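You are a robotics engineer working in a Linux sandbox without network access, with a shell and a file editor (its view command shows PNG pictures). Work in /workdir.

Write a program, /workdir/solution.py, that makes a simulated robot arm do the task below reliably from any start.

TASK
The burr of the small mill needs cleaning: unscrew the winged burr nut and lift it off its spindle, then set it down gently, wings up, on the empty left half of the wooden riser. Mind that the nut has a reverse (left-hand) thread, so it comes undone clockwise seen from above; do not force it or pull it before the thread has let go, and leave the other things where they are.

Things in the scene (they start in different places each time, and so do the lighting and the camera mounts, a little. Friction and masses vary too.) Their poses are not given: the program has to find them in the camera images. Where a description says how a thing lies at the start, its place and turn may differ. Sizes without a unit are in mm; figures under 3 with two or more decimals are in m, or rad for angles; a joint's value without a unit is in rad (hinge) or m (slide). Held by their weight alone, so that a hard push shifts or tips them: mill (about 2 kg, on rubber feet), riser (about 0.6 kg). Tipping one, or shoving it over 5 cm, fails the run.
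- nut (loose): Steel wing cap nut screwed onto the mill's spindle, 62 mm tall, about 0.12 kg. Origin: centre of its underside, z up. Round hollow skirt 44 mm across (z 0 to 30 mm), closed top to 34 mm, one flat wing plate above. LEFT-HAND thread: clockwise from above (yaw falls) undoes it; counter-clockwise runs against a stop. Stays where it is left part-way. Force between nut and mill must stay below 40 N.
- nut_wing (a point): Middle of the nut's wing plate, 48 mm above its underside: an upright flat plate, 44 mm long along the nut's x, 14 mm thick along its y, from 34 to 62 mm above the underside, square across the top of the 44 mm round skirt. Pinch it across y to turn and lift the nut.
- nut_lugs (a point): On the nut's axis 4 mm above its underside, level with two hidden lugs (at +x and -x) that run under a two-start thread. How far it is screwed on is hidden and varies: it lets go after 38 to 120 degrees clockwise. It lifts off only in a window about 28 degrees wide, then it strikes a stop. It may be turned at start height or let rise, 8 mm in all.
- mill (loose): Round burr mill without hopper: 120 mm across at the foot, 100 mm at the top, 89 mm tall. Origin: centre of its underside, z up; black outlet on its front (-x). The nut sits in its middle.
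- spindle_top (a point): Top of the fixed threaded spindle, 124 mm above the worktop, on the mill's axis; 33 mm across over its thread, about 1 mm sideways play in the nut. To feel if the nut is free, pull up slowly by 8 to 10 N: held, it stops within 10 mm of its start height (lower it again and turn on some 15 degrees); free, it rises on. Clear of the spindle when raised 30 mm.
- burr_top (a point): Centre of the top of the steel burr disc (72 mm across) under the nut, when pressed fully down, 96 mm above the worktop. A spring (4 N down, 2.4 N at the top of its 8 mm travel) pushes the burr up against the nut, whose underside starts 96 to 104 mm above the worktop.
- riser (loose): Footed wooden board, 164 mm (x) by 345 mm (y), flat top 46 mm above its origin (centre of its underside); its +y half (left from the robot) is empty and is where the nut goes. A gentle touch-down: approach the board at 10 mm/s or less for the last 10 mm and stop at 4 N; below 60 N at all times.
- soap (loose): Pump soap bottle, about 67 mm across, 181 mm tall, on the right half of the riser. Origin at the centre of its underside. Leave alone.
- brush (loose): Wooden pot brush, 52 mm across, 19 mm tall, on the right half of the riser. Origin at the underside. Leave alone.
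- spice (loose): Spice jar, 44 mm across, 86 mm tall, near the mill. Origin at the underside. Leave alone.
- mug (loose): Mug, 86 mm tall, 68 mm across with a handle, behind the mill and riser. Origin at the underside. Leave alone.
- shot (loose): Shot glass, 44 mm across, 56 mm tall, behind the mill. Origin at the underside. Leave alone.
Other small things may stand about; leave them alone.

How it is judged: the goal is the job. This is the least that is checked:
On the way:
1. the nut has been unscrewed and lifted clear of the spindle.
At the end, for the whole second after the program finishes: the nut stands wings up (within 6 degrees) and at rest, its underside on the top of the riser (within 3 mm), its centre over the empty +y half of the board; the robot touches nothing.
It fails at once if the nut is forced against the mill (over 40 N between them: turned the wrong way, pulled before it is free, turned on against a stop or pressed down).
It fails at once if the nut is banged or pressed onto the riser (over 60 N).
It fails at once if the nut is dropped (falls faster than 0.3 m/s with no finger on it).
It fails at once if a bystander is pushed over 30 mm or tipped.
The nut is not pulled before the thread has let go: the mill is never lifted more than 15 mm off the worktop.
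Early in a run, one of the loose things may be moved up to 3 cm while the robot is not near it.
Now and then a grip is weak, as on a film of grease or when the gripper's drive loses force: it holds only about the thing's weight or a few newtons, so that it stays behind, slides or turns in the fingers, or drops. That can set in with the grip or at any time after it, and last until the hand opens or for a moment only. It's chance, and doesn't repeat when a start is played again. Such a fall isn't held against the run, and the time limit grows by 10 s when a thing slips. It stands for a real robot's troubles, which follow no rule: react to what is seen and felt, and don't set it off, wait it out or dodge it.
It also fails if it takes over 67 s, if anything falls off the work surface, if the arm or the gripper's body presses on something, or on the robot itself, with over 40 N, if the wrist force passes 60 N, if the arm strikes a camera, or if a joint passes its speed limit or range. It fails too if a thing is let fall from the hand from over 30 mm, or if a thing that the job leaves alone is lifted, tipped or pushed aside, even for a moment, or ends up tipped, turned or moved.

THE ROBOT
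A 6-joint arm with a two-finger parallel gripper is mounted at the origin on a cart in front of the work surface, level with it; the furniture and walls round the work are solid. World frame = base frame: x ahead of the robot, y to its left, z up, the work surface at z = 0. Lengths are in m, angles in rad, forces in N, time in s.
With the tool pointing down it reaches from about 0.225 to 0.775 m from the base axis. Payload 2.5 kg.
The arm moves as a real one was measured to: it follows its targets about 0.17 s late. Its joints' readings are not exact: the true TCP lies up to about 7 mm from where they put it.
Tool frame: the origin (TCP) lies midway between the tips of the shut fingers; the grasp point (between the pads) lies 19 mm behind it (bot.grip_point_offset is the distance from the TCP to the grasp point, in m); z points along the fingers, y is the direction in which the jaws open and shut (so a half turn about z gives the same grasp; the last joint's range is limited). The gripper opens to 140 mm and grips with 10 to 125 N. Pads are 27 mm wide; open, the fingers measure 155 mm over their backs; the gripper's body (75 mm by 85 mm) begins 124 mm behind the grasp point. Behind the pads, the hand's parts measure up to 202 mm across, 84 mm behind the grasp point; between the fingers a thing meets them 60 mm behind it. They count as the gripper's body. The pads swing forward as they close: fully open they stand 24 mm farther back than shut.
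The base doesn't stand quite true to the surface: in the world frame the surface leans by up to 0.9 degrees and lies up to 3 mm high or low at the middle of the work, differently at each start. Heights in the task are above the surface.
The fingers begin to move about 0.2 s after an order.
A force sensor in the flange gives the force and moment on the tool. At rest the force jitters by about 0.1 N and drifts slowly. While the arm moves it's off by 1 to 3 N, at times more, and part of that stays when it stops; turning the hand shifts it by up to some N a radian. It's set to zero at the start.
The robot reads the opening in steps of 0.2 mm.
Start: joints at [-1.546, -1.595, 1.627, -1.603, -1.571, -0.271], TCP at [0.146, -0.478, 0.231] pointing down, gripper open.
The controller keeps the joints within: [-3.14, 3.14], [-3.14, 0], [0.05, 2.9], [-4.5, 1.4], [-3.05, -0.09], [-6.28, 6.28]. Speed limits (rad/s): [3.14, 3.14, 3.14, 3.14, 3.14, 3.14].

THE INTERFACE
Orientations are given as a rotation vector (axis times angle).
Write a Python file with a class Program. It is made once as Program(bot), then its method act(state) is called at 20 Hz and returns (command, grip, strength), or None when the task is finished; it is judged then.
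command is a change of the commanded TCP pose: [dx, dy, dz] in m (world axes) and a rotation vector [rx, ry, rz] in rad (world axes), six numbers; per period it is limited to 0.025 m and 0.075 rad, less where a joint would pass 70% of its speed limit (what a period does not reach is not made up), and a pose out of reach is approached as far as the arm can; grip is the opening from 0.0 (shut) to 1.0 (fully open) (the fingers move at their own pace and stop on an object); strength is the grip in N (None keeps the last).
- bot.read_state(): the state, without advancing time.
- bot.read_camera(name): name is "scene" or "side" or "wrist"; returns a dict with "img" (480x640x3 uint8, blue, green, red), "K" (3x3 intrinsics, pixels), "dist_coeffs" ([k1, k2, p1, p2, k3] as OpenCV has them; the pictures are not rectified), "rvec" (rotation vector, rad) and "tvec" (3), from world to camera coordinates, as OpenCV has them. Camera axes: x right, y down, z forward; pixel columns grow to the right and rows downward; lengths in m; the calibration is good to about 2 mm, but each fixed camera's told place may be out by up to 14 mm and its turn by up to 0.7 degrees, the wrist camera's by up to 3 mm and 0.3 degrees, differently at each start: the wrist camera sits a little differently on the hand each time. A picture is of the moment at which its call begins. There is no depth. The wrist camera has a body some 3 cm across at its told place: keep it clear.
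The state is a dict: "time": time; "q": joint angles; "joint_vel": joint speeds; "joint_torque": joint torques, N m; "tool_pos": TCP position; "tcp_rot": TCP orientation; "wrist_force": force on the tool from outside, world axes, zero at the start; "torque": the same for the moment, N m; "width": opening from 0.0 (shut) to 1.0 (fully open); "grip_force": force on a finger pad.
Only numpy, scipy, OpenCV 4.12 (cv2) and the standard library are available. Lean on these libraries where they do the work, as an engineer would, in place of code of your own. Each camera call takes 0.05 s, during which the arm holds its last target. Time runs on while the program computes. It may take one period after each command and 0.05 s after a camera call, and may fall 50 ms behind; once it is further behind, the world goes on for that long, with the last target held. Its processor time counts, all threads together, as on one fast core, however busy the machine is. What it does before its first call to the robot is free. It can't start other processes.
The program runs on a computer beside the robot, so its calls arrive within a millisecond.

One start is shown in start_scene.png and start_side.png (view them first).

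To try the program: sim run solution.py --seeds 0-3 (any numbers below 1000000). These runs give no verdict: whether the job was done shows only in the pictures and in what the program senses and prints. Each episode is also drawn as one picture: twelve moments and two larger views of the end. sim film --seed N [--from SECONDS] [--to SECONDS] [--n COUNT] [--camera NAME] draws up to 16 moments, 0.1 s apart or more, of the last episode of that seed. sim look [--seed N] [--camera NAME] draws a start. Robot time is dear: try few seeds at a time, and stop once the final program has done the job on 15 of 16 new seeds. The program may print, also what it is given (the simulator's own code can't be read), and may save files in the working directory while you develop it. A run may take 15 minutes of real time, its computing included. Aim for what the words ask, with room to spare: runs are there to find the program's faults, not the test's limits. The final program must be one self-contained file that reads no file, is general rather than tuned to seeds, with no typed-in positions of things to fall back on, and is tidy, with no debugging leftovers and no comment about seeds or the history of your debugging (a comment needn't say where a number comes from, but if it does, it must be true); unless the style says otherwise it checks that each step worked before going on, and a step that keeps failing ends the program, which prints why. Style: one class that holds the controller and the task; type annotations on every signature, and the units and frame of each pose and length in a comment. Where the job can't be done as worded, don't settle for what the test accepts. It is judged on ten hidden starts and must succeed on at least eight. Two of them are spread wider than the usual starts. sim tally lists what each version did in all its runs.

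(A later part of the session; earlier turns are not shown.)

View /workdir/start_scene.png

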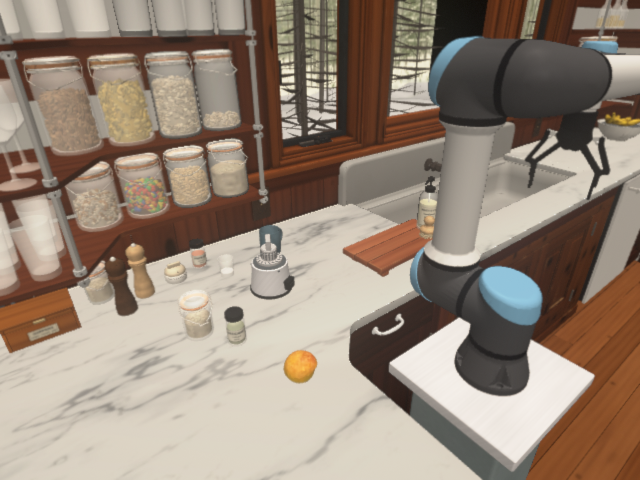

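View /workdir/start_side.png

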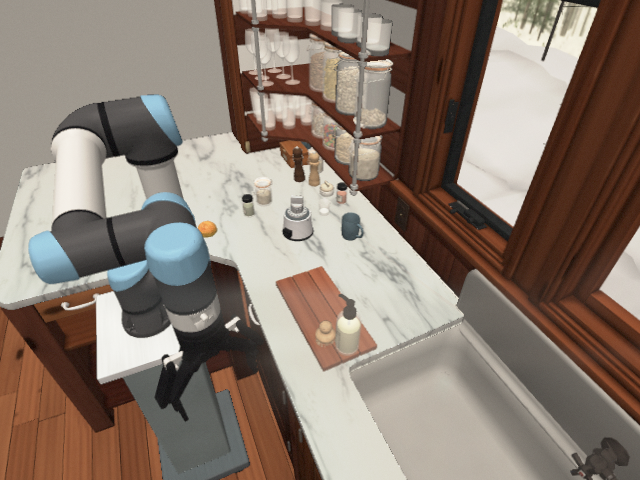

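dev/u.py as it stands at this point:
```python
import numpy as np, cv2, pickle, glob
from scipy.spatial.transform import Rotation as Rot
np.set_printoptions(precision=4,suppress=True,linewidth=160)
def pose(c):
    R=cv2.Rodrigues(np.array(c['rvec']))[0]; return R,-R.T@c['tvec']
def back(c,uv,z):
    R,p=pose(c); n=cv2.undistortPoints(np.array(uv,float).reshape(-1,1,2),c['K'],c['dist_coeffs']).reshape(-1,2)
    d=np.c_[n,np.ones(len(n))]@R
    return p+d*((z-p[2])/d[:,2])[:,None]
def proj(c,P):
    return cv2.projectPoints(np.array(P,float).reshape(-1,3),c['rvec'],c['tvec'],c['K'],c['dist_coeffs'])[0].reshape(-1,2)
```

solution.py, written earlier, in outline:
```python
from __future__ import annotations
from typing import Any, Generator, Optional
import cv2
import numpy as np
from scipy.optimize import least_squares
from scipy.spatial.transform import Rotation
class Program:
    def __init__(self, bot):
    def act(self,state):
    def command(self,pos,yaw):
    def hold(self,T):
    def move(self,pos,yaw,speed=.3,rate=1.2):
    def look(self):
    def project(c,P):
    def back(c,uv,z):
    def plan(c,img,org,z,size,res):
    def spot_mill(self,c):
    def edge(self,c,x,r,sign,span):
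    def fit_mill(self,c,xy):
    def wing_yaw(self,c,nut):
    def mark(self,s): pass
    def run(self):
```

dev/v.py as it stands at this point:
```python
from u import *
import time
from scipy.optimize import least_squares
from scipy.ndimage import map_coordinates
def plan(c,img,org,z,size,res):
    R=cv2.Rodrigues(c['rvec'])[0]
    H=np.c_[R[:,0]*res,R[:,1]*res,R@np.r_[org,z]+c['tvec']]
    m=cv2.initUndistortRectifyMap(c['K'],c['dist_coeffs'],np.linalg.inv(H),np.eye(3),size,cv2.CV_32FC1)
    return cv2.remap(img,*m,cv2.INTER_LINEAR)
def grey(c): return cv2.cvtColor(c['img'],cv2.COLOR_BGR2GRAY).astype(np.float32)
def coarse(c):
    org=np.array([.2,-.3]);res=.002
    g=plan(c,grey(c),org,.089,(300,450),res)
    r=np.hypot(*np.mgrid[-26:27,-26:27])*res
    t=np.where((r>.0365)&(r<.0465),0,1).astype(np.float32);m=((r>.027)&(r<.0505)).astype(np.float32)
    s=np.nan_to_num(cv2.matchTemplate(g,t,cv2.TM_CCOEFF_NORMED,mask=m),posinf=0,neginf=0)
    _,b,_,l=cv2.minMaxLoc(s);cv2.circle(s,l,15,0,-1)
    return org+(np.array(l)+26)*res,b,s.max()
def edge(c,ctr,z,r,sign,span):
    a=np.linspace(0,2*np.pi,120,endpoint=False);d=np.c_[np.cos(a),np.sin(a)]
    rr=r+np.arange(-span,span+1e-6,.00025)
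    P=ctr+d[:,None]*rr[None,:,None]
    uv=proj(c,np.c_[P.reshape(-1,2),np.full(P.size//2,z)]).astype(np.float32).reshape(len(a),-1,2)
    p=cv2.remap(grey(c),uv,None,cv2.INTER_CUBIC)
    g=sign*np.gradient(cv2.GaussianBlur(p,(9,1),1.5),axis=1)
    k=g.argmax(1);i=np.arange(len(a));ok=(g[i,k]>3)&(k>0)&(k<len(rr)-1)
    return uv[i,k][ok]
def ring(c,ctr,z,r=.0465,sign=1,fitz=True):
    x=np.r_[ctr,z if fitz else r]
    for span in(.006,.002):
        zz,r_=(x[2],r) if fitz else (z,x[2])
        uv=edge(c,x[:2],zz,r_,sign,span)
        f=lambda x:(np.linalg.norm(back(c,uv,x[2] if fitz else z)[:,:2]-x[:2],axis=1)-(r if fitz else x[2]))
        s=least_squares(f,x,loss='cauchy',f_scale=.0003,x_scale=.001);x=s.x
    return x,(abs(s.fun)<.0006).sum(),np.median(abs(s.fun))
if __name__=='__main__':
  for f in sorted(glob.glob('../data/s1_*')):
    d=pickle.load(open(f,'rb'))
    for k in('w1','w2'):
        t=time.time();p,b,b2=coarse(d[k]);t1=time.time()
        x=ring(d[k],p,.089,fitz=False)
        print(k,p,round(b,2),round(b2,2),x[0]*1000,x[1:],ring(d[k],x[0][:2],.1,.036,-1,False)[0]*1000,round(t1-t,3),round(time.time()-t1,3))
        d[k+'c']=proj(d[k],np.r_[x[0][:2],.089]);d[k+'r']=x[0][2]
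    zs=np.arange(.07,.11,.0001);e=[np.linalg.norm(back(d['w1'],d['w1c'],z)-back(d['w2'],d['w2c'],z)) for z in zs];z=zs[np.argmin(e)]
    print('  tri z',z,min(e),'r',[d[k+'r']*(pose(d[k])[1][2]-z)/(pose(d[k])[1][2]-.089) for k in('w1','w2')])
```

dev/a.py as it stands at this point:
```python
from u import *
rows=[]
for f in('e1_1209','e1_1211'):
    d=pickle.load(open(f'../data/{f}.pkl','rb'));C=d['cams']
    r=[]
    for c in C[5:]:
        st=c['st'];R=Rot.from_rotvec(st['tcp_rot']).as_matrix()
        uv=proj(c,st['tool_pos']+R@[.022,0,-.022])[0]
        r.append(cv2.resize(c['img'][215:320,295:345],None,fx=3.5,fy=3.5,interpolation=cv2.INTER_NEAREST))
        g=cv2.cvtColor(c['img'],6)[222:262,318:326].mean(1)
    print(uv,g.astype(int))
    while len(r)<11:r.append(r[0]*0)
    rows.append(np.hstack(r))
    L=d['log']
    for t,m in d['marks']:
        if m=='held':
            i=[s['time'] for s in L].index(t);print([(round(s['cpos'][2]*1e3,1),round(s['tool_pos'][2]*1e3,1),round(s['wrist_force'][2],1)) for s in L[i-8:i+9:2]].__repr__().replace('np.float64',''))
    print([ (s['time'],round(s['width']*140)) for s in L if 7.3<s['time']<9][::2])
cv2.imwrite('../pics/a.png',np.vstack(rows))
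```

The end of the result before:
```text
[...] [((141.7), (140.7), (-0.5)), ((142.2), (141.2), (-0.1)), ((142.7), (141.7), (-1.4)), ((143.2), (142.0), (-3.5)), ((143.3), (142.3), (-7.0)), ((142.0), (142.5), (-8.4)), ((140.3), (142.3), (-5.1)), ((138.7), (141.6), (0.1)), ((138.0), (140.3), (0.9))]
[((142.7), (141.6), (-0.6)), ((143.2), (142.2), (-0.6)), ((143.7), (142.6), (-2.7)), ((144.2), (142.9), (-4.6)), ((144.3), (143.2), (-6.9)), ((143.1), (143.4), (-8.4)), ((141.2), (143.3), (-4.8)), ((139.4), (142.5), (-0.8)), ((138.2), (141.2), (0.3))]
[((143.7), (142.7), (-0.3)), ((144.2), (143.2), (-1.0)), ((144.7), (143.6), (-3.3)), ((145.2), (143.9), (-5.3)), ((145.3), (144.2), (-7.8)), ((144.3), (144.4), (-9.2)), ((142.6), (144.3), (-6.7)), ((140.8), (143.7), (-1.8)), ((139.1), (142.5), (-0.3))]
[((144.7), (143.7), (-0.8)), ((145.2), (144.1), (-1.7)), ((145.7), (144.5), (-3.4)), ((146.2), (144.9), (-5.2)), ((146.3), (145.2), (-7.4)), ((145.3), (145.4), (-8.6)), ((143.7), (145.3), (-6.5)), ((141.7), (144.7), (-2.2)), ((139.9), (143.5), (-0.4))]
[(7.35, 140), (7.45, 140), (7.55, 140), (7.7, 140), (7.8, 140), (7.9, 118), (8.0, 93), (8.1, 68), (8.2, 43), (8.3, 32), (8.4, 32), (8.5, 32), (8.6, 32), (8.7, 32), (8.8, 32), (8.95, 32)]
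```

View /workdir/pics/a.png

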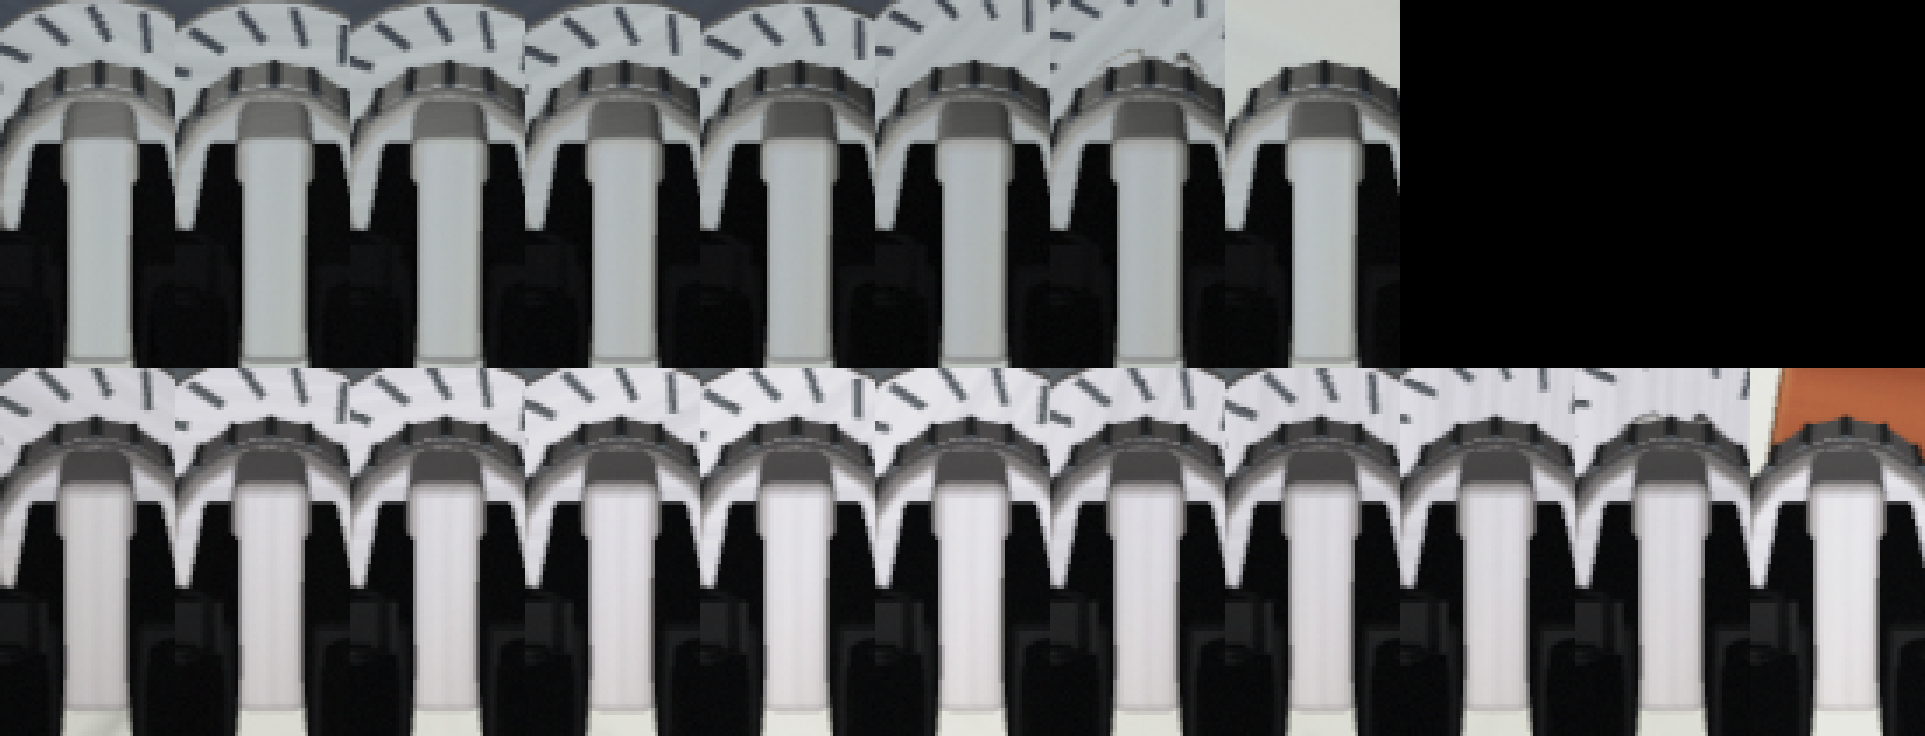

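```bash
cd /workdir; cat > solution.py <<'E'
"""Unscrew the mill's left-hand wing nut and stand it on the empty half of the riser.

Lengths are in m, angles in rad, forces in N, times in s. Positions are in the world (base)
frame as the joint readings give it, unless a comment says otherwise. The tool always points
down; its yaw is the heading of the tool's x axis, which lies along the wing when it is gripped.
The nut's position is that of the centre of its underside.
"""
from __future__ import annotations

from typing import Any, Callable, Generator, Optional

import cv2
import numpy as np
from scipy.optimize import least_squares
from scipy.spatial.transform import Rotation

Command = tuple[list[float], float, float]  # pose change (world), opening (0..1), grip (N)
Steps = Generator[Command, None, Any]       # yields one command per control period
View = dict[str, Any]                       # a wrist picture with its calibration


class Program:
    """The controller and the task; each step is a generator that act() advances."""

    PERIOD = 0.05           # s
    SETTLE = 0.4            # s for the arm to catch up with its target
    STROKE = 0.140          # m, full opening of the gripper

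    # The things: radii and sizes in m, heights in m above the worktop.
    MILL_TOP = 0.089
    MILL_RADIUS = 0.050
    RING_RADIUS = 0.0463    # outer edge of the dark ring on the mill's top, measured in pictures
    BURR_RADIUS = 0.036
    BURR_LOW, BURR_HIGH = 0.096, 0.104
    SPINDLE_TOP = 0.124
    BOARD_TOP = 0.046
    BOARD_SIZE = np.array([0.164, 0.345])  # along the riser's own x and y
    # The nut: m, heights above its underside.
    NUT_RADIUS = 0.022
    CAP_TOP = 0.034
    WING_TOP = 0.062
    WING_THICKNESS = 0.014
    GRIP_HEIGHT = 0.040     # of the TCP, so the fingertips stay just above the cap

    # Looking.
    SURVEY_POS = np.array([0.47, 0.03, 0.37])  # m, world: a TCP position that overlooks the counter
    VIEW_HEIGHT = 0.100     # m, TCP above the nut's underside for close pictures
    SEARCH_HEIGHT = 0.260   # m, world z of the TCP for a wide picture, above the soap bottle

    # Handling.
    APPROACH_GAP = 0.034    # m between the pads on the way down to the wing
    LIGHT_GRIP, FIRM_GRIP = 20.0, 60.0  # N
    SLIP_LIMIT = 0.003      # m that the nut may slide in the fingers before it is gripped anew
    FIRST_TURN = np.radians(45)   # the thread holds for at least 38 degrees
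    TURN_STEP = np.radians(15)    # about half the window in which the nut lifts off
    LAST_TURN = np.radians(150)   # the far end of the latest window
    TURN_RATE = np.radians(24)    # rad/s
    STOP_TORQUE = 0.15      # N m that marks the stop
    PULL_TRIGGER = 6.5      # N; the arm's lag carries the pull on to 8..10 N
    TOUCH_TRIGGER = 3.0     # N
    BUMP_FORCE = 20.0       # N that ends a free move
    ATTEMPTS = 5

    def __init__(self, bot: Any) -> None:
        self.bot = bot
        self.state: dict[str, Any] = {}
        self.pos = np.zeros(3)        # m, world: commanded TCP position
        self.yaw = 0.0                # rad, world: commanded tool yaw
        self.gap = self.STROKE        # m, commanded opening
        self.strength = self.LIGHT_GRIP
        self.tare = np.zeros(3)       # N, world: force reading that counts as no contact
        self.axis = np.zeros(2)       # m, world xy of the spindle
        self.worktop = 0.0            # m, world z of the worktop under the mill
        self.board = np.zeros(2)      # m, world xy of the riser's centre
        self.board_axes = np.eye(2)   # columns: the riser's x and y in the world
        self.sight_error = np.zeros(2)  # m, tool xy: where things are seen less where they are
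        self.start_yaw = 0.0          # rad, world: the wing's yaw before any turning
        self.wing_row = 0.0           # px: picture row of the wing's end when it was gripped
        self.steps = self.run()

    def act(self, state: dict[str, Any]) -> Optional[Command]:
        self.state = state
        try:
            return next(self.steps, None)
        except RuntimeError as reason:
            print(f"Stopped at {state['time']:.1f} s: {reason}")
            return None

    def report(self, text: str) -> None:
        print(f"{self.state['time']:5.1f} s  {text}")

    # ------------------------------------------------------------------ the task

    def run(self) -> Steps:
        self.pos = np.array(self.state["tool_pos"], float)
        tool_x = Rotation.from_rotvec(self.state["tcp_rot"]).as_matrix()[:, 0]
        self.yaw = float(np.arctan2(tool_x[1], tool_x[0]))

        mill = yield from self.survey()
        nut, yaw = yield from self.measure_mill(mill)
        self.start_yaw = yaw
        for _ in range(self.ATTEMPTS):
            on_spindle = np.linalg.norm(nut[:2] - self.axis) < self.NUT_RADIUS
            holding = yield from self.grip(nut, yaw)
            if holding and on_spindle:
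                holding = yield from self.unscrew()
            if holding:
                holding = yield from self.carry()
            if holding:
                yield from self.set_down()
            yield from self.let_go()
            nut, yaw = yield from self.find_again()
            if self.is_placed(nut):
                self.report("the nut stands wings up on the empty half of the riser")
                return
            self.report("the nut is not in its place yet: gripping it anew")
        raise RuntimeError(f"the nut is not on the riser after {self.ATTEMPTS} grips")

    def survey(self) -> Steps:
        """Find the riser and the mill from above; returns the mill's rough xy (m, world)."""
        yield from self.move(self.pos + [0.04, 0.03, 0.10], self.yaw + 0.2)
        mill, board = None, None
        for shift in ([0, 0, 0], [0.06, -0.12, 0], [0, 0.14, 0], [-0.08, 0, 0]):  # m, world
            yield from self.move(self.SURVEY_POS + shift, 0.0, speed=0.45)
            view = yield from self.look_at_rest()
            mill = self.spot_mill(view) if mill is None else mill
            board = self.spot_board(view) if board is None else board
            if mill is not None and board is not None:
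                self.board, self.board_axes = board
                return mill
        raise RuntimeError(f"the {'mill' if mill is None else 'riser'} is not to be seen")

    def measure_mill(self, mill: np.ndarray) -> Steps:
        """Measure the mill near xy `mill` (m, world); returns the nut's position and yaw.

        The camera's mounting error turns with the hand while the mill stays put, so two
        pictures at different tool yaws separate the one from the other.
        """
        height = self.BURR_HIGH + self.VIEW_HEIGHT
        for _ in range(3):
            yield from self.move(np.r_[mill, height], 0.0)
            view = yield from self.look_at_rest()
            spot = self.spot_mill(view)
            first = None if spot is None else self.fit_mill(view, spot)
            if first is None:
                continue
            mill = first[:2]
            # Of the two equal grips, take the one 35 to 215 degrees on from this picture.
            yaw = self.nearest_yaw(self.wing_yaw(view, first[:3]), np.radians(125))
            yield from self.move(np.r_[mill, height], yaw)
            view = yield from self.look_at_rest()
            second = self.fit_mill(view, mill)
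            if second is None:
                continue
            error = np.linalg.solve(self.turn_matrix(yaw) - np.eye(2), second[:2] - mill)
            if np.linalg.norm(error) > 0.008:  # m, more than the mounting can explain
                continue
            self.sight_error, self.axis = error, mill - error
            burr, top = (first[2:] + second[2:]) / 2
            self.worktop = top - self.MILL_TOP
            burr = np.clip(burr, self.worktop + self.BURR_LOW, self.worktop + self.BURR_HIGH)
            return np.r_[self.axis, burr], self.nearest_yaw(self.wing_yaw(view, second[:3]), yaw)
        raise RuntimeError("the close pictures of the mill do not agree")

    def grip(self, nut: np.ndarray, yaw: float) -> Steps:
        """Pinch the wing of the nut at `nut` (m, world) and `yaw`; returns whether it is held."""
        self.gap = self.APPROACH_GAP
        yield from self.move(np.r_[nut[:2], self.pos[2]], yaw)
        yield from self.move(nut + [0, 0, self.WING_TOP + 0.020], yaw)
        yield from self.wait_for_gap()
        yield from self.move(nut + [0, 0, self.GRIP_HEIGHT + 0.013], yaw, speed=0.08)
        yield from self.zero_force()
        if (yield from self.lower(nut[2] + self.GRIP_HEIGHT, 0.015)):
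            yield from self.move(self.pos + [0, 0, 0.004], yaw)  # the tips met the cap
        yield from self.zero_force()
        self.gap = 0.0
        for strength, seconds in ((self.LIGHT_GRIP, 0.55), (self.FIRM_GRIP, 0.35)):
            self.strength = strength
            for _ in range(round(seconds / self.PERIOD)):
                yield from self.comply()
        self.wing_row = self.wing_end_row(self.look())
        if not self.is_firm():
            self.report("the grip on the wing is not firm")
            return False
        return True

    def unscrew(self) -> Steps:
        """Turn clockwise in steps, feeling after each whether the nut rises.

        Returns True with the nut clear of the spindle, False with it left there after a slip.
        """
        start_z = self.pos[2]  # m, world z of the TCP
        goal = min(self.yaw, self.start_yaw - self.FIRST_TURN)
        stops = 0
        while stops < 2 and self.start_yaw - goal < self.LAST_TURN + self.TURN_STEP / 2:
            if not (yield from self.turn_to(goal)):
                self.report("the nut met its stop: turning back into the window")
                stops += 1
                yield from self.turn_to(self.yaw + self.TURN_STEP)
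            outcome = yield from self.feel_upward(start_z)
            if outcome == "free":
                turned = np.degrees(self.start_yaw - self.yaw)
                self.report(f"the nut came free after {turned:.0f} degrees")
                return True
            if outcome == "slipped":
                self.report("the grip gave way on the spindle")
                yield from self.lower(start_z, 0.015, trigger=2 * self.TOUCH_TRIGGER)
                return False
            # Held: lower it until the thread is unloaded; the thread lets it rise as it turns.
            relaxed = np.clip(self.state["tool_pos"][2] - 0.003, start_z, start_z + 0.007)
            yield from self.move(np.r_[self.pos[:2], relaxed], self.yaw, speed=0.03)
            goal = self.yaw - self.TURN_STEP
        yield from self.let_go()
        raise RuntimeError("the thread did not let go")

    def turn_to(self, yaw: float) -> Steps:
        """Turn the held nut to `yaw` (rad, world); returns False if it meets the stop."""
        count = int(np.ceil(abs(yaw - self.yaw) / (self.TURN_RATE * self.PERIOD)))
        turns = [(yaw - self.yaw) / max(count, 1)] * count + [0.0] * 5
        torques = []  # N m about world z; measured against a recent reading, as the zero drifts
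        for turn in turns:
            torques.append(self.state["torque"][2])
            if turns[0] < 0 and torques[-1] - min(torques[-15:]) > self.STOP_TORQUE:
                tool_x = Rotation.from_rotvec(self.state["tcp_rot"]).as_matrix()[:, 0]
                reached = self.nearest_yaw(np.arctan2(tool_x[1], tool_x[0]), self.yaw)
                while self.yaw < reached:
                    yield from self.comply(turn=0.04)
                return False
            yield from self.comply(turn=turn)
        return True

    def feel_upward(self, start_z: float) -> Steps:
        """Pull gently up from TCP height `start_z` (m, world): "held", "slipped" or "free"."""
        clear_z = self.carry_height()
        period = 0
        while self.pos[2] < clear_z:
            if self.force()[2] < -self.PULL_TRIGGER:
                return "held"
            if period % 8 == 0 and not self.is_secure():
                return "slipped"
            beyond_thread = self.state["tool_pos"][2] > start_z + 0.012
            speed = 0.020 if beyond_thread else 0.005  # m/s
            yield from self.comply(rise=speed * self.PERIOD)
            period += 1
        yield from self.hold(0.2)
        return "free" if self.is_secure() else "slipped"

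    def carry(self) -> Steps:
        """Bring the nut over the middle of the board's empty half; returns whether it is held."""
        target = self.board + self.board_axes[:, 1] * self.BOARD_SIZE[1] / 4
        height = max(self.pos[2], self.carry_height())
        hover = self.board_height() + self.GRIP_HEIGHT + 0.040
        for point in (np.r_[self.pos[:2], height], np.r_[target, height], np.r_[target, hover]):
            yield from self.move(point, self.yaw, speed=0.25, until=self.is_empty)
            if self.is_empty():
                self.report("the nut slipped out of the fingers")
                return False
        return True

    def set_down(self) -> Steps:
        """Lower the nut until it touches the board, allowing for any slide in the fingers."""
        yield from self.hold(0.2)
        touch_z = self.board_height() + self.GRIP_HEIGHT  # m, world z of the TCP
        # The slow 10 mm, and 9 mm for the lean of the worktop and the arm's errors.
        slow_z = touch_z + np.clip(self.slide(), 0.0, 0.021) + 0.019
        yield from self.move(np.r_[self.pos[:2], slow_z], self.yaw, speed=0.08)
        yield from self.zero_force()
        if (yield from self.lower(touch_z - 0.014, 0.006, until=self.is_empty)):
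            self.report("the nut touched the board")
        elif self.is_empty():
            self.report("the nut slipped out just above the board")
        else:
            raise RuntimeError("the board is not under the nut; keeping hold of it")

    def let_go(self) -> Steps:
        """Open the fingers and rise clear of the wing."""
        self.gap, self.strength = self.APPROACH_GAP, self.LIGHT_GRIP
        yield from self.hold(0.2)
        yield from self.wait_for_gap()
        yield from self.move(self.pos + [0, 0, self.VIEW_HEIGHT - self.GRIP_HEIGHT], self.yaw, 0.15)

    def find_again(self) -> Steps:
        """Look for the upright nut below the hand, then farther off; returns position and yaw."""
        self.gap = 0.080
        found = self.spot_nut((yield from self.look_at_rest()), self.pos[:2], 0.035)
        last = self.pos[:2].copy()
        for offset in ([-0.03, 0.0], [0.03, 0.10], [-0.10, -0.06]):  # m, world, of the hand
            if found is not None:
                break
            yield from self.move(np.r_[self.pos[:2], self.SEARCH_HEIGHT], self.yaw)
            self.gap = self.STROKE
            yield from self.move(np.r_[last + offset, self.SEARCH_HEIGHT], self.yaw)
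            yield from self.hold(0.2)
            found = self.spot_nut((yield from self.look_at_rest()), last, 0.150)
        if found is None:
            raise RuntimeError("no upright nut is to be seen; it may have fallen on its side")
        return found

    def is_placed(self, nut: np.ndarray) -> bool:
        """Whether a nut at `nut` (m, world) stands wholly on the board's +y half."""
        x, y = (nut[:2] - self.board) @ self.board_axes  # m, riser frame
        half_x, half_y = self.BOARD_SIZE / 2 - self.NUT_RADIUS
        on_board = abs(nut[2] - self.board_height()) < 0.003
        return bool(on_board and abs(x) < half_x and self.NUT_RADIUS < y < half_y)

    def board_height(self) -> float:
        """World z (m) of the riser's top."""
        return self.worktop + self.BOARD_TOP

    def carry_height(self) -> float:
        """World z (m) of the TCP at which the held nut is well clear of the spindle."""
        return self.worktop + self.SPINDLE_TOP + 0.014 + self.GRIP_HEIGHT

    # ------------------------------------------------------------------ motion and touch

    def command(self, pos: np.ndarray, yaw: float) -> Steps:
        """Spend one period moving the TCP target to `pos` (m, world) and `yaw` (rad)."""
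        change = [*(pos - self.pos), 0.0, 0.0, yaw - self.yaw]
        self.pos, self.yaw = np.array(pos, float), yaw
        yield change, self.gap / self.STROKE, self.strength

    def hold(self, seconds: float) -> Steps:
        for _ in range(round(seconds / self.PERIOD)):
            yield from self.command(self.pos, self.yaw)

    def move(self, pos: np.ndarray, yaw: float, speed: float = 0.3,
             until: Optional[Callable[[], bool]] = None) -> Steps:
        """Ease along a line to `pos` (m, world) and `yaw`, at most at `speed` (m/s)."""
        from_pos, from_yaw = self.pos, self.yaw
        from_force = np.array(self.state["wrist_force"])
        seconds = 1.5 * max(np.linalg.norm(pos - from_pos) / speed, abs(yaw - from_yaw) / 1.2)
        if seconds < 1e-4:
            return
        count = max(int(np.ceil(seconds / self.PERIOD)), 5)
        for phase in np.arange(1, count + 1) / count:
            if until is not None and until():
                return
            if np.linalg.norm(self.state["wrist_force"] - from_force) > self.BUMP_FORCE:
                yield from self.command(np.array(self.state["tool_pos"]), self.yaw)
                raise RuntimeError("the hand met something in its way")
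            share = phase * phase * (3 - 2 * phase)
            yield from self.command(from_pos + (pos - from_pos) * share,
                                    from_yaw + (yaw - from_yaw) * share)

    def comply(self, rise: float = 0.0, turn: float = 0.0) -> Steps:
        """Rise (m) and turn (rad) for one period while giving way to any side load."""
        side = self.force()[:2]
        load = np.linalg.norm(side)
        speed = min(0.0004 * max(load - 5.0, 0.0), 0.005)  # m/s; the first 5 N may be drift
        give = side / max(load, 1e-6) * speed * self.PERIOD
        yield from self.command(self.pos + [*give, rise], self.yaw + turn)

    def lower(self, z: float, speed: float, trigger: float = TOUCH_TRIGGER,
              until: Optional[Callable[[], bool]] = None) -> Steps:
        """Sink at `speed` (m/s) to TCP height `z` (m, world); returns True if stopped by touch."""
        waited = 0
        while waited < 4 and not (until is not None and until()):
            if self.force()[2] > trigger:
                # The target runs ahead of the arm: take it back to where the touch began.
                yield from self.comply(rise=self.state["tool_pos"][2] + 0.0003 - self.pos[2])
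                return True
            drop = np.clip(self.pos[2] - z, 0.0, speed * self.PERIOD)
            waited += drop < 1e-9
            yield from self.comply(rise=-drop)
        return False

    def wait_for_gap(self) -> Steps:
        """Wait until the fingers stand at the commanded opening."""
        for _ in range(40):
            if abs(self.state["width"] * self.STROKE - self.gap) < 0.004:
                return
            yield from self.hold(self.PERIOD)
        raise RuntimeError("the fingers do not reach their opening")

    def zero_force(self) -> Steps:
        """Let the arm come to rest and take the force it then reads as zero."""
        yield from self.hold(0.2)
        readings = []
        for _ in range(4):
            yield from self.hold(self.PERIOD)
            readings.append(self.state["wrist_force"])
        self.tare = np.mean(readings, axis=0)

    def force(self) -> np.ndarray:
        """Contact force on the tool (N, world)."""
        return self.state["wrist_force"] - self.tare

    def is_empty(self) -> bool:
        return self.state["width"] * self.STROKE < self.WING_THICKNESS / 2

    def is_firm(self) -> bool:
        """Whether the pads press flat on the wing."""
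        flat = self.state["width"] * self.STROKE < self.WING_THICKNESS + 0.002
        return flat and not self.is_empty() and self.state["grip_force"] > self.FIRM_GRIP / 2

    def is_secure(self) -> bool:
        """Whether the grip feels firm and the nut is seen where it was gripped."""
        return self.is_firm() and abs(self.slide()) < self.SLIP_LIMIT

    # ------------------------------------------------------------------ camera geometry

    def look(self) -> View:
        view = dict(self.bot.read_camera("wrist"))
        view["R"] = cv2.Rodrigues(np.asarray(view["rvec"], float))[0]  # world to camera
        view["eye"] = -view["R"].T @ view["tvec"]                      # m, world
        view["grey"] = cv2.cvtColor(view["img"], cv2.COLOR_BGR2GRAY).astype(np.float32)
        return view

    def look_at_rest(self) -> Steps:
        yield from self.hold(self.SETTLE)
        return self.look()

    @staticmethod
    def turn_matrix(yaw: float) -> np.ndarray:
        return np.array([[np.cos(yaw), -np.sin(yaw)], [np.sin(yaw), np.cos(yaw)]])

    @staticmethod
    def nearest_yaw(yaw: float, near: float) -> float:
        """`yaw` plus the number of half turns that brings it nearest to `near` (rad)."""
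        return float(near + (yaw - near + np.pi / 2) % np.pi - np.pi / 2)

    @staticmethod
    def project(view: View, points: np.ndarray) -> np.ndarray:
        """Pixels of `points` (..., 3; m, world)."""
        pixels = cv2.projectPoints(points.reshape(-1, 3), view["rvec"], view["tvec"],
                                   view["K"], view["dist_coeffs"])[0]
        return pixels.reshape(*points.shape[:-1], 2).astype(np.float32)

    @staticmethod
    def on_plane(view: View, pixels: np.ndarray, z: float) -> np.ndarray:
        """World xy (m) at which the rays of `pixels` meet the level plane at world `z` (m)."""
        rays = cv2.undistortPoints(pixels.reshape(-1, 1, 2).astype(float),
                                   view["K"], view["dist_coeffs"]).reshape(-1, 2)
        rays = np.c_[rays, np.ones(len(rays))] @ view["R"]
        return (view["eye"] + rays * (z - view["eye"][2]) / rays[:, 2:])[:, :2]

    @staticmethod
    def plan(view: View, image: np.ndarray, centre: np.ndarray, z: float,
             half: int, cell: float) -> np.ndarray:
        """Map `image` onto the level plane at world `z` (m), about world xy `centre` (m).

        Columns run along world x and rows along world y, `half` cells of `cell` m either way.
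        """
        rot = view["R"]
        corner = rot @ np.r_[centre - half * cell, z] + view["tvec"]
        to_camera = np.c_[rot[:, 0] * cell, rot[:, 1] * cell, corner]
        maps = cv2.initUndistortRectifyMap(view["K"], view["dist_coeffs"], np.linalg.inv(to_camera),
                                           np.eye(3), (2 * half + 1,) * 2, cv2.CV_32FC1)
        return cv2.remap(image, *maps, cv2.INTER_LINEAR)

    @staticmethod
    def peak(scores: np.ndarray, centre: np.ndarray, cell: float) -> tuple[float, np.ndarray]:
        """Best value and its world xy (m) in a plan about `centre` with cells of `cell` m."""
        _, best, _, place = cv2.minMaxLoc(scores)
        return best, centre + (np.array(place) - len(scores) // 2) * cell

    # ------------------------------------------------------------------ seeing the things

    def spot_mill(self, view: View) -> Optional[np.ndarray]:
        """Rough world xy (m) of the mill, by the dark ring between its burr and its rim."""
        cell, centre = 0.002, view["eye"][:2]
        radius = np.hypot(*np.mgrid[-26:27, -26:27]) * cell
        bright = (radius < self.BURR_RADIUS) | (radius > self.RING_RADIUS)
        used = (radius > self.NUT_RADIUS + 0.005) & (radius < self.MILL_RADIUS + 0.0005)
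        plan = self.plan(view, view["grey"], centre, self.MILL_TOP, 220, cell)
        scores = cv2.matchTemplate(plan, bright.astype(np.float32), cv2.TM_CCOEFF_NORMED,
                                   mask=used.astype(np.float32))
        spread = cv2.dilate(plan, np.ones((5, 5)))[26:-26, 26:-26]
        scores[~np.isfinite(scores) | (spread < 40)] = 0  # black or out of view
        score, place = self.peak(scores, centre, cell)
        return place if score > 0.45 else None

    def circle_edge(self, view: View, centre: np.ndarray, radius: float, span: float,
                    sign: int) -> np.ndarray:
        """Pixels of a level circle's edge, sought within `span` (m) of `radius` (m).

        `centre` is in m, world; `sign` is +1 if the picture gets brighter outward, else -1.
        """
        angles = np.linspace(0, 2 * np.pi, 120, endpoint=False)
        spokes = np.c_[np.cos(angles), np.sin(angles), np.zeros(len(angles))]
        radii = radius + np.arange(-span, span + 1e-6, 0.00025)
        pixels = self.project(view, centre + spokes[:, None] * radii[:, None])
        profiles = cv2.remap(view["grey"], pixels, None, cv2.INTER_CUBIC)
        slopes = sign * np.gradient(cv2.GaussianBlur(profiles, (9, 1), 1.5), axis=1)
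        spoke, at = np.arange(len(angles)), slopes[:, 1:-1].argmax(axis=1) + 1
        before, top, after = (slopes[spoke, at + k] for k in (-1, 0, 1))
        sharp = (top > 2) & (top > before) & (top > after)
        share = 0.5 * (after - before)[sharp] / (2 * top - before - after)[sharp]
        edge, outward = pixels[spoke, at][sharp], pixels[spoke, at + 1][sharp]
        return edge + share[:, None] * (outward - edge)

    def fit_mill(self, view: View, near: np.ndarray) -> Optional[np.ndarray]:
        """The mill's x and y, the burr's z and the ring's z (m, world), from rough xy `near`."""
        def misfit(edge: np.ndarray, centre: np.ndarray, radius: float) -> np.ndarray:
            offsets = self.on_plane(view, edge, centre[2]) - centre[:2]
            return np.linalg.norm(offsets, axis=1) - radius

        robust = {"loss": "cauchy", "f_scale": 0.0003, "x_scale": 0.001}
        ring = np.r_[near, self.MILL_TOP]
        for span in (0.006, 0.002):
            edge = self.circle_edge(view, ring, self.RING_RADIUS, span, 1)
            if len(edge) < 60:
                return None
            fit = least_squares(lambda p: misfit(edge, p, self.RING_RADIUS), ring, **robust)
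            ring = fit.x
        burr_z = ring[2] - self.MILL_TOP + (self.BURR_LOW + self.BURR_HIGH) / 2
        edge = self.circle_edge(view, np.r_[ring[:2], burr_z], self.BURR_RADIUS, 0.003, -1)
        if np.sum(np.abs(fit.fun) < 0.0006) < 60 or len(edge) < 40:
            return None
        burr = least_squares(lambda z: misfit(edge, np.r_[ring[:2], z], self.BURR_RADIUS),
                             [burr_z], **robust)
        return np.r_[ring[:2], burr.x, ring[2]]

    def wing_yaw(self, view: View, nut: np.ndarray) -> float:
        """Yaw (rad, world, 0..pi) of the wing's long edges on the nut seen at `nut` (m, world)."""
        half = 48
        plan = self.plan(view, view["grey"], nut[:2], nut[2] + self.WING_TOP, half, 0.0005)
        sharpness = []
        for degrees in range(180):
            turn = cv2.getRotationMatrix2D((half, half), degrees, 1.0)
            middle = cv2.warpAffine(plan, turn, plan.shape)[half - 22:half + 23, half - 30:half + 31]
            sharpness.append(np.sum(np.diff(middle.mean(axis=1)) ** 2))
        return float(np.radians(np.argmax(sharpness)))

    def spot_board(self, view: View) -> Optional[tuple[np.ndarray, np.ndarray]]:
        """The riser's centre (m, world xy) and axes: a wooden rectangle with no wood round it."""
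        hue, saturation, value = cv2.split(cv2.cvtColor(view["img"], cv2.COLOR_BGR2HSV))
        wood = ((hue < 15) | (hue > 172)) & (saturation > 80)
        votes = (np.where(wood, 1.0, -1.0) * (value > 40)).astype(np.float32)  # black abstains
        cell, centre = 0.005, view["eye"][:2]
        plan = self.plan(view, votes, centre, self.BOARD_TOP, 120, cell)
        grid = np.mgrid[-45:46, -45:46][::-1].transpose(1, 2, 0) * cell  # m, world xy offsets
        best, found = 1.2, None  # a board in full view scores up to 2
        for yaw in np.radians(np.arange(-60, 61, 3)):
            axes = self.turn_matrix(yaw)
            outside = (np.abs(grid @ axes) - self.BOARD_SIZE / 2).max(axis=2)
            inner, border = outside < 0, (outside >= 0) & (outside < 0.025)
            pattern = (inner / inner.sum() - border / border.sum()).astype(np.float32)
            score, place = self.peak(cv2.matchTemplate(plan, pattern, cv2.TM_CCORR), centre, cell)
            if score > best:
                best, found = score, (place, axes)
        return found

    def edge_field(self, view: View, centre: np.ndarray, z: float, half: int,
                   cell: float) -> np.ndarray:
        """A plan of edge directions as doubled-angle unit vectors, zero where there is no edge."""
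        plan = cv2.GaussianBlur(self.plan(view, view["grey"], centre, z, half, cell), (0, 0), 0.7)
        dx, dy = cv2.Sobel(plan, -1, 1, 0) / 8, cv2.Sobel(plan, -1, 0, 1) / 8
        power = dx * dx + dy * dy + 16.0
        field = cv2.merge([(dx * dx - dy * dy) / power, 2 * dx * dy / power])
        return cv2.GaussianBlur(field, (0, 0), 0.7)

    @staticmethod
    def outline(points: np.ndarray, normals: np.ndarray, half: int, cell: float) -> np.ndarray:
        """Pattern for edge_field of `points` (m, world xy offsets) with `normals` (rad)."""
        pattern = np.zeros((2 * half + 1, 2 * half + 1, 2), np.float32)
        columns, rows = np.rint(points / cell).astype(int).T + half
        directions = np.c_[np.cos(2 * normals), np.sin(2 * normals)]
        np.add.at(pattern, (rows, columns), directions / len(points))
        return pattern

    def match_nut(self, view: View, centre: np.ndarray, z: float,
                  reach: float) -> tuple[float, np.ndarray]:
        """Score (up to 1) and position of an upright nut whose underside is at world `z` (m).

        It is sought within `reach` (m) of world xy `centre` (m), by its cap and its wing's top.
        """
        cell, size = 0.001, 25
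        half = round(reach / cell) + size
        angles = np.linspace(0, 2 * np.pi, 140, endpoint=False)
        circle = self.NUT_RADIUS * np.c_[np.cos(angles), np.sin(angles)]
        cap = cv2.matchTemplate(self.edge_field(view, centre, z + self.CAP_TOP, half, cell),
                                self.outline(circle, angles, size, cell), cv2.TM_CCORR)
        length = np.linspace(-self.NUT_RADIUS, self.NUT_RADIUS, 44)
        width = np.linspace(-0.5, 0.5, 12) * self.WING_THICKNESS
        sides = [(x, y) for y in width[[0, -1]] for x in length]   # m, nut frame
        ends = [(x, y) for x in length[[0, -1]] for y in width]
        normals = np.r_[np.full(len(sides), np.pi / 2), np.zeros(len(ends))]
        field = self.edge_field(view, centre, z + self.WING_TOP, half, cell)
        wing = np.zeros_like(cap)
        for yaw in np.radians(np.arange(0, 180, 7.5)):
            corners = np.array(sides + ends) @ self.turn_matrix(yaw).T
            pattern = self.outline(corners, normals + yaw, size, cell)
            wing = np.maximum(wing, cv2.matchTemplate(field, pattern, cv2.TM_CCORR))
        score, place = self.peak(np.sqrt(np.maximum(cap, 0) * wing), centre, cell)
        return score, np.r_[place, z]

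    def spot_nut(self, view: View, centre: np.ndarray,
                 reach: float) -> Optional[tuple[np.ndarray, float]]:
        """Position (m, world) and yaw of an upright nut within `reach` (m) of xy `centre`."""
        bias = self.turn_matrix(self.yaw) @ self.sight_error  # m, world
        candidates = []
        if np.abs(self.axis - centre).max() < reach:
            for height in (self.BURR_LOW + 0.002, self.BURR_HIGH, 0.114, self.SPINDLE_TOP):
                candidates.append(self.match_nut(view, self.axis + bias, self.worktop + height, 0.006))
        for z, wants_board in ((self.board_height(), True), (self.worktop, False)):
            score, nut = self.match_nut(view, centre, z, reach)
            over_board = np.all(np.abs((nut[:2] - self.board) @ self.board_axes) < self.BOARD_SIZE / 2)
            over_mill = np.linalg.norm(nut[:2] - self.axis) < self.MILL_RADIUS + self.NUT_RADIUS
            if over_board == wants_board and not over_mill:
                candidates.append((score, nut))
        score, nut = max(candidates, key=lambda candidate: candidate[0], default=(0.0, None))
        print("SPOT", [(round(s, 2), n) for s, n in candidates])
        if score < 0.4:
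            return None
        return nut - [*bias, 0.0], self.nearest_yaw(self.wing_yaw(view, nut), self.yaw)

    def wing_end_pixel(self, view: View, slide: float) -> np.ndarray:
        """Pixel of the top edge at the near end of the held wing, if it has slid by `slide` (m)."""
        state = self.bot.read_state()
        in_tool = [self.NUT_RADIUS, 0.0, self.GRIP_HEIGHT - self.WING_TOP + slide]  # m, tool frame
        return self.project(view, state["tool_pos"] + Rotation.from_rotvec(state["tcp_rot"]).apply(in_tool))

    def wing_end_row(self, view: View) -> float:
        """Picture row (px) at which the held wing's dark end meets its bright top."""
        column, row = np.rint(self.wing_end_pixel(view, 0.0)).astype(int)
        gap = view["grey"][row + 20:row + 40, column - 20:column + 21].mean(axis=0)
        column += int(np.argmax(np.convolve(gap, np.ones(19), "same"))) - 20  # between the fingers
        first = row - 18
        strip = view["grey"][first:row + 16, column - 4:column + 5].mean(axis=1, keepdims=True)
        slopes = np.gradient(cv2.GaussianBlur(strip, (1, 9), 1.5)[:, 0])
        at = int(np.argmax(slopes[1:-1])) + 1
        before, top, after = slopes[at - 1:at + 2]
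        return first + at + 0.5 * (after - before) / max(2 * top - before - after, 1e-6)

    def slide(self) -> float:
        """How far (m) the nut has slid down in the fingers since it was gripped."""
        view = self.look()
        rows_per_m = (self.wing_end_pixel(view, 0.01) - self.wing_end_pixel(view, 0.0))[1] / 0.01
        return float((self.wing_end_row(view) - self.wing_row) / rows_per_m)
E
cat >> dev/wrap.py <<'E'
    def report(s,t): s.mark(t[:14]); super().report(t)
    def slide(s):
        v=super().slide(); s._d.setdefault('slide',[]).append((s.state['time'],v)); return v
    def run(s):
        yield from super().run()
        print('slide range mm',np.ptp([0]+[v for t,v in s._d['slide']])*1000,'sight',s.sight_error*1000,'top',round(s.worktop,4),'board',s.board,'axis',s.axis,'yaw0',np.degrees(s.start_yaw).round())
E
cd dev; cat > off.py <<'E'
from u import *
import sys,time;sys.path.insert(0,'..')
from solution import Program
def mk(c):
    class B:
        def read_camera(s,n): return c
        def read_state(s): return c['st']
    P=Program(B());return P,P.look()
if __name__=='__main__':
  ims=[]
  C=[pickle.load(open(f,'rb'))['w1'] for f in sorted(glob.glob('../data/s1_*'))]+[pickle.load(open(f,'rb'))['cams'][0] for f in sorted(glob.glob('../data/e1_*'))]
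  for c in C:
    P,v=mk(c);t=time.time();m=P.spot_mill(v);t1=time.time();b=P.spot_board(v);t2=time.time()
    r=[P.match_nut(v,m,z,.006)[0] for z in(.098,.104,.114,.124)];t3=time.time()
    neg=[P.match_nut(v,m+[0,dy],z,.15)[0] for z in(0,.046) for dy in(-.22,.22)]
    print(m,b[0],np.round(r,2),np.round(neg,2),round(t1-t,2),round(t2-t1,2),round(t3-t2,2),round((time.time()-t3)/4,2))
    im=c['img'].copy();q=b[0]+np.array([[1,1],[1,-1],[-1,-1],[-1,1]])*P.BOARD_SIZE/2@b[1].T
    cv2.polylines(im,[proj(c,np.c_[q,[.046]*4]).astype(np.int32)],True,(0,255,0));ims.append(im[:300])
  cv2.imwrite('../pics/a.png',np.vstack([np.hstack(ims[i:i+2]) for i in range(0,8,2)]))
  for f in sorted(glob.glob('../data/e1_*')):
    C=pickle.load(open(f,'rb'))['cams']
    print([round(float(mk(c)[0].wing_end_row(mk(c)[1])),2) for c in C[5:]])
    for c in C[1:4]:
        P,v=mk(c);print(np.round([P.match_nut(v,c['st']['tool_pos'][:2],z,.035)[0] for z in(0,.046,.098,.104,.114,.124)],2))
E
python3 off.py
```

View /workdir/pics/a.png

```text
[0.5619 0.1295] [ 0.5209 -0.1955] [0.37 0.37 0.39 0.37] [0.28 0.34 0.27 0.36] 0.04 0.04 0.09 0.35
[0.5119 0.2515] [ 0.6409 -0.1605] [0.48 0.46 0.41 0.18] [0.28 0.32 0.34 0.37] 0.04 0.03 0.08 0.35
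[0.5099 0.1555] [ 0.5659 -0.1105] [0.39 0.35 0.29 0.29] [0.28 0.38 0.3  0.45] 0.03 0.04 0.08 0.37
[0.5239 0.0875] [ 0.5809 -0.1805] [0.56 0.53 0.46 0.4 ] [0.29 0.35 0.3  0.32] 0.03 0.03 0.08 0.35
[0.4659 0.2695] [ 0.5209 -0.2305] [0.51 0.5  0.43 0.18] [0.29 0.35 0.29 0.34] 0.04 0.04 0.08 0.34
[0.4459 0.1995] [ 0.5459 -0.1255] [0.44 0.45 0.42 0.3 ] [0.28 0.39 0.29 0.42] 0.03 0.03 0.08 0.35
[0.5119 0.2494] [ 0.6459 -0.1606] [0.46 0.45 0.4  0.22] [0.27 0.37 0.26 0.34] 0.03 0.03 0.07 0.36
[0.5239 0.0874] [ 0.5809 -0.1806] [0.48 0.47 0.43 0.39] [0.27 0.38 0.31 0.33] 0.04 0.04 0.08 0.38
[253.93, 253.94, 253.95, 253.97, 254.03, 254.03, 254.01, 254.02]
[0.35 0.38 0.46 0.47 0.47 0.47]
[0.38 0.42 0.44 0.43 0.42 0.34]
[0.33 0.43 0.45 0.43 0.41 0.35]
[247.69, 247.79, 247.82, 247.84, 247.87, 247.9, 247.94, 247.96, 247.92, 247.91, 247.84]
[0.35 0.51 0.44 0.49 0.45 0.42]
[0.36 0.52 0.45 0.45 0.39 0.32]
[0.35 0.48 0.45 0.44 0.37 0.32]
```

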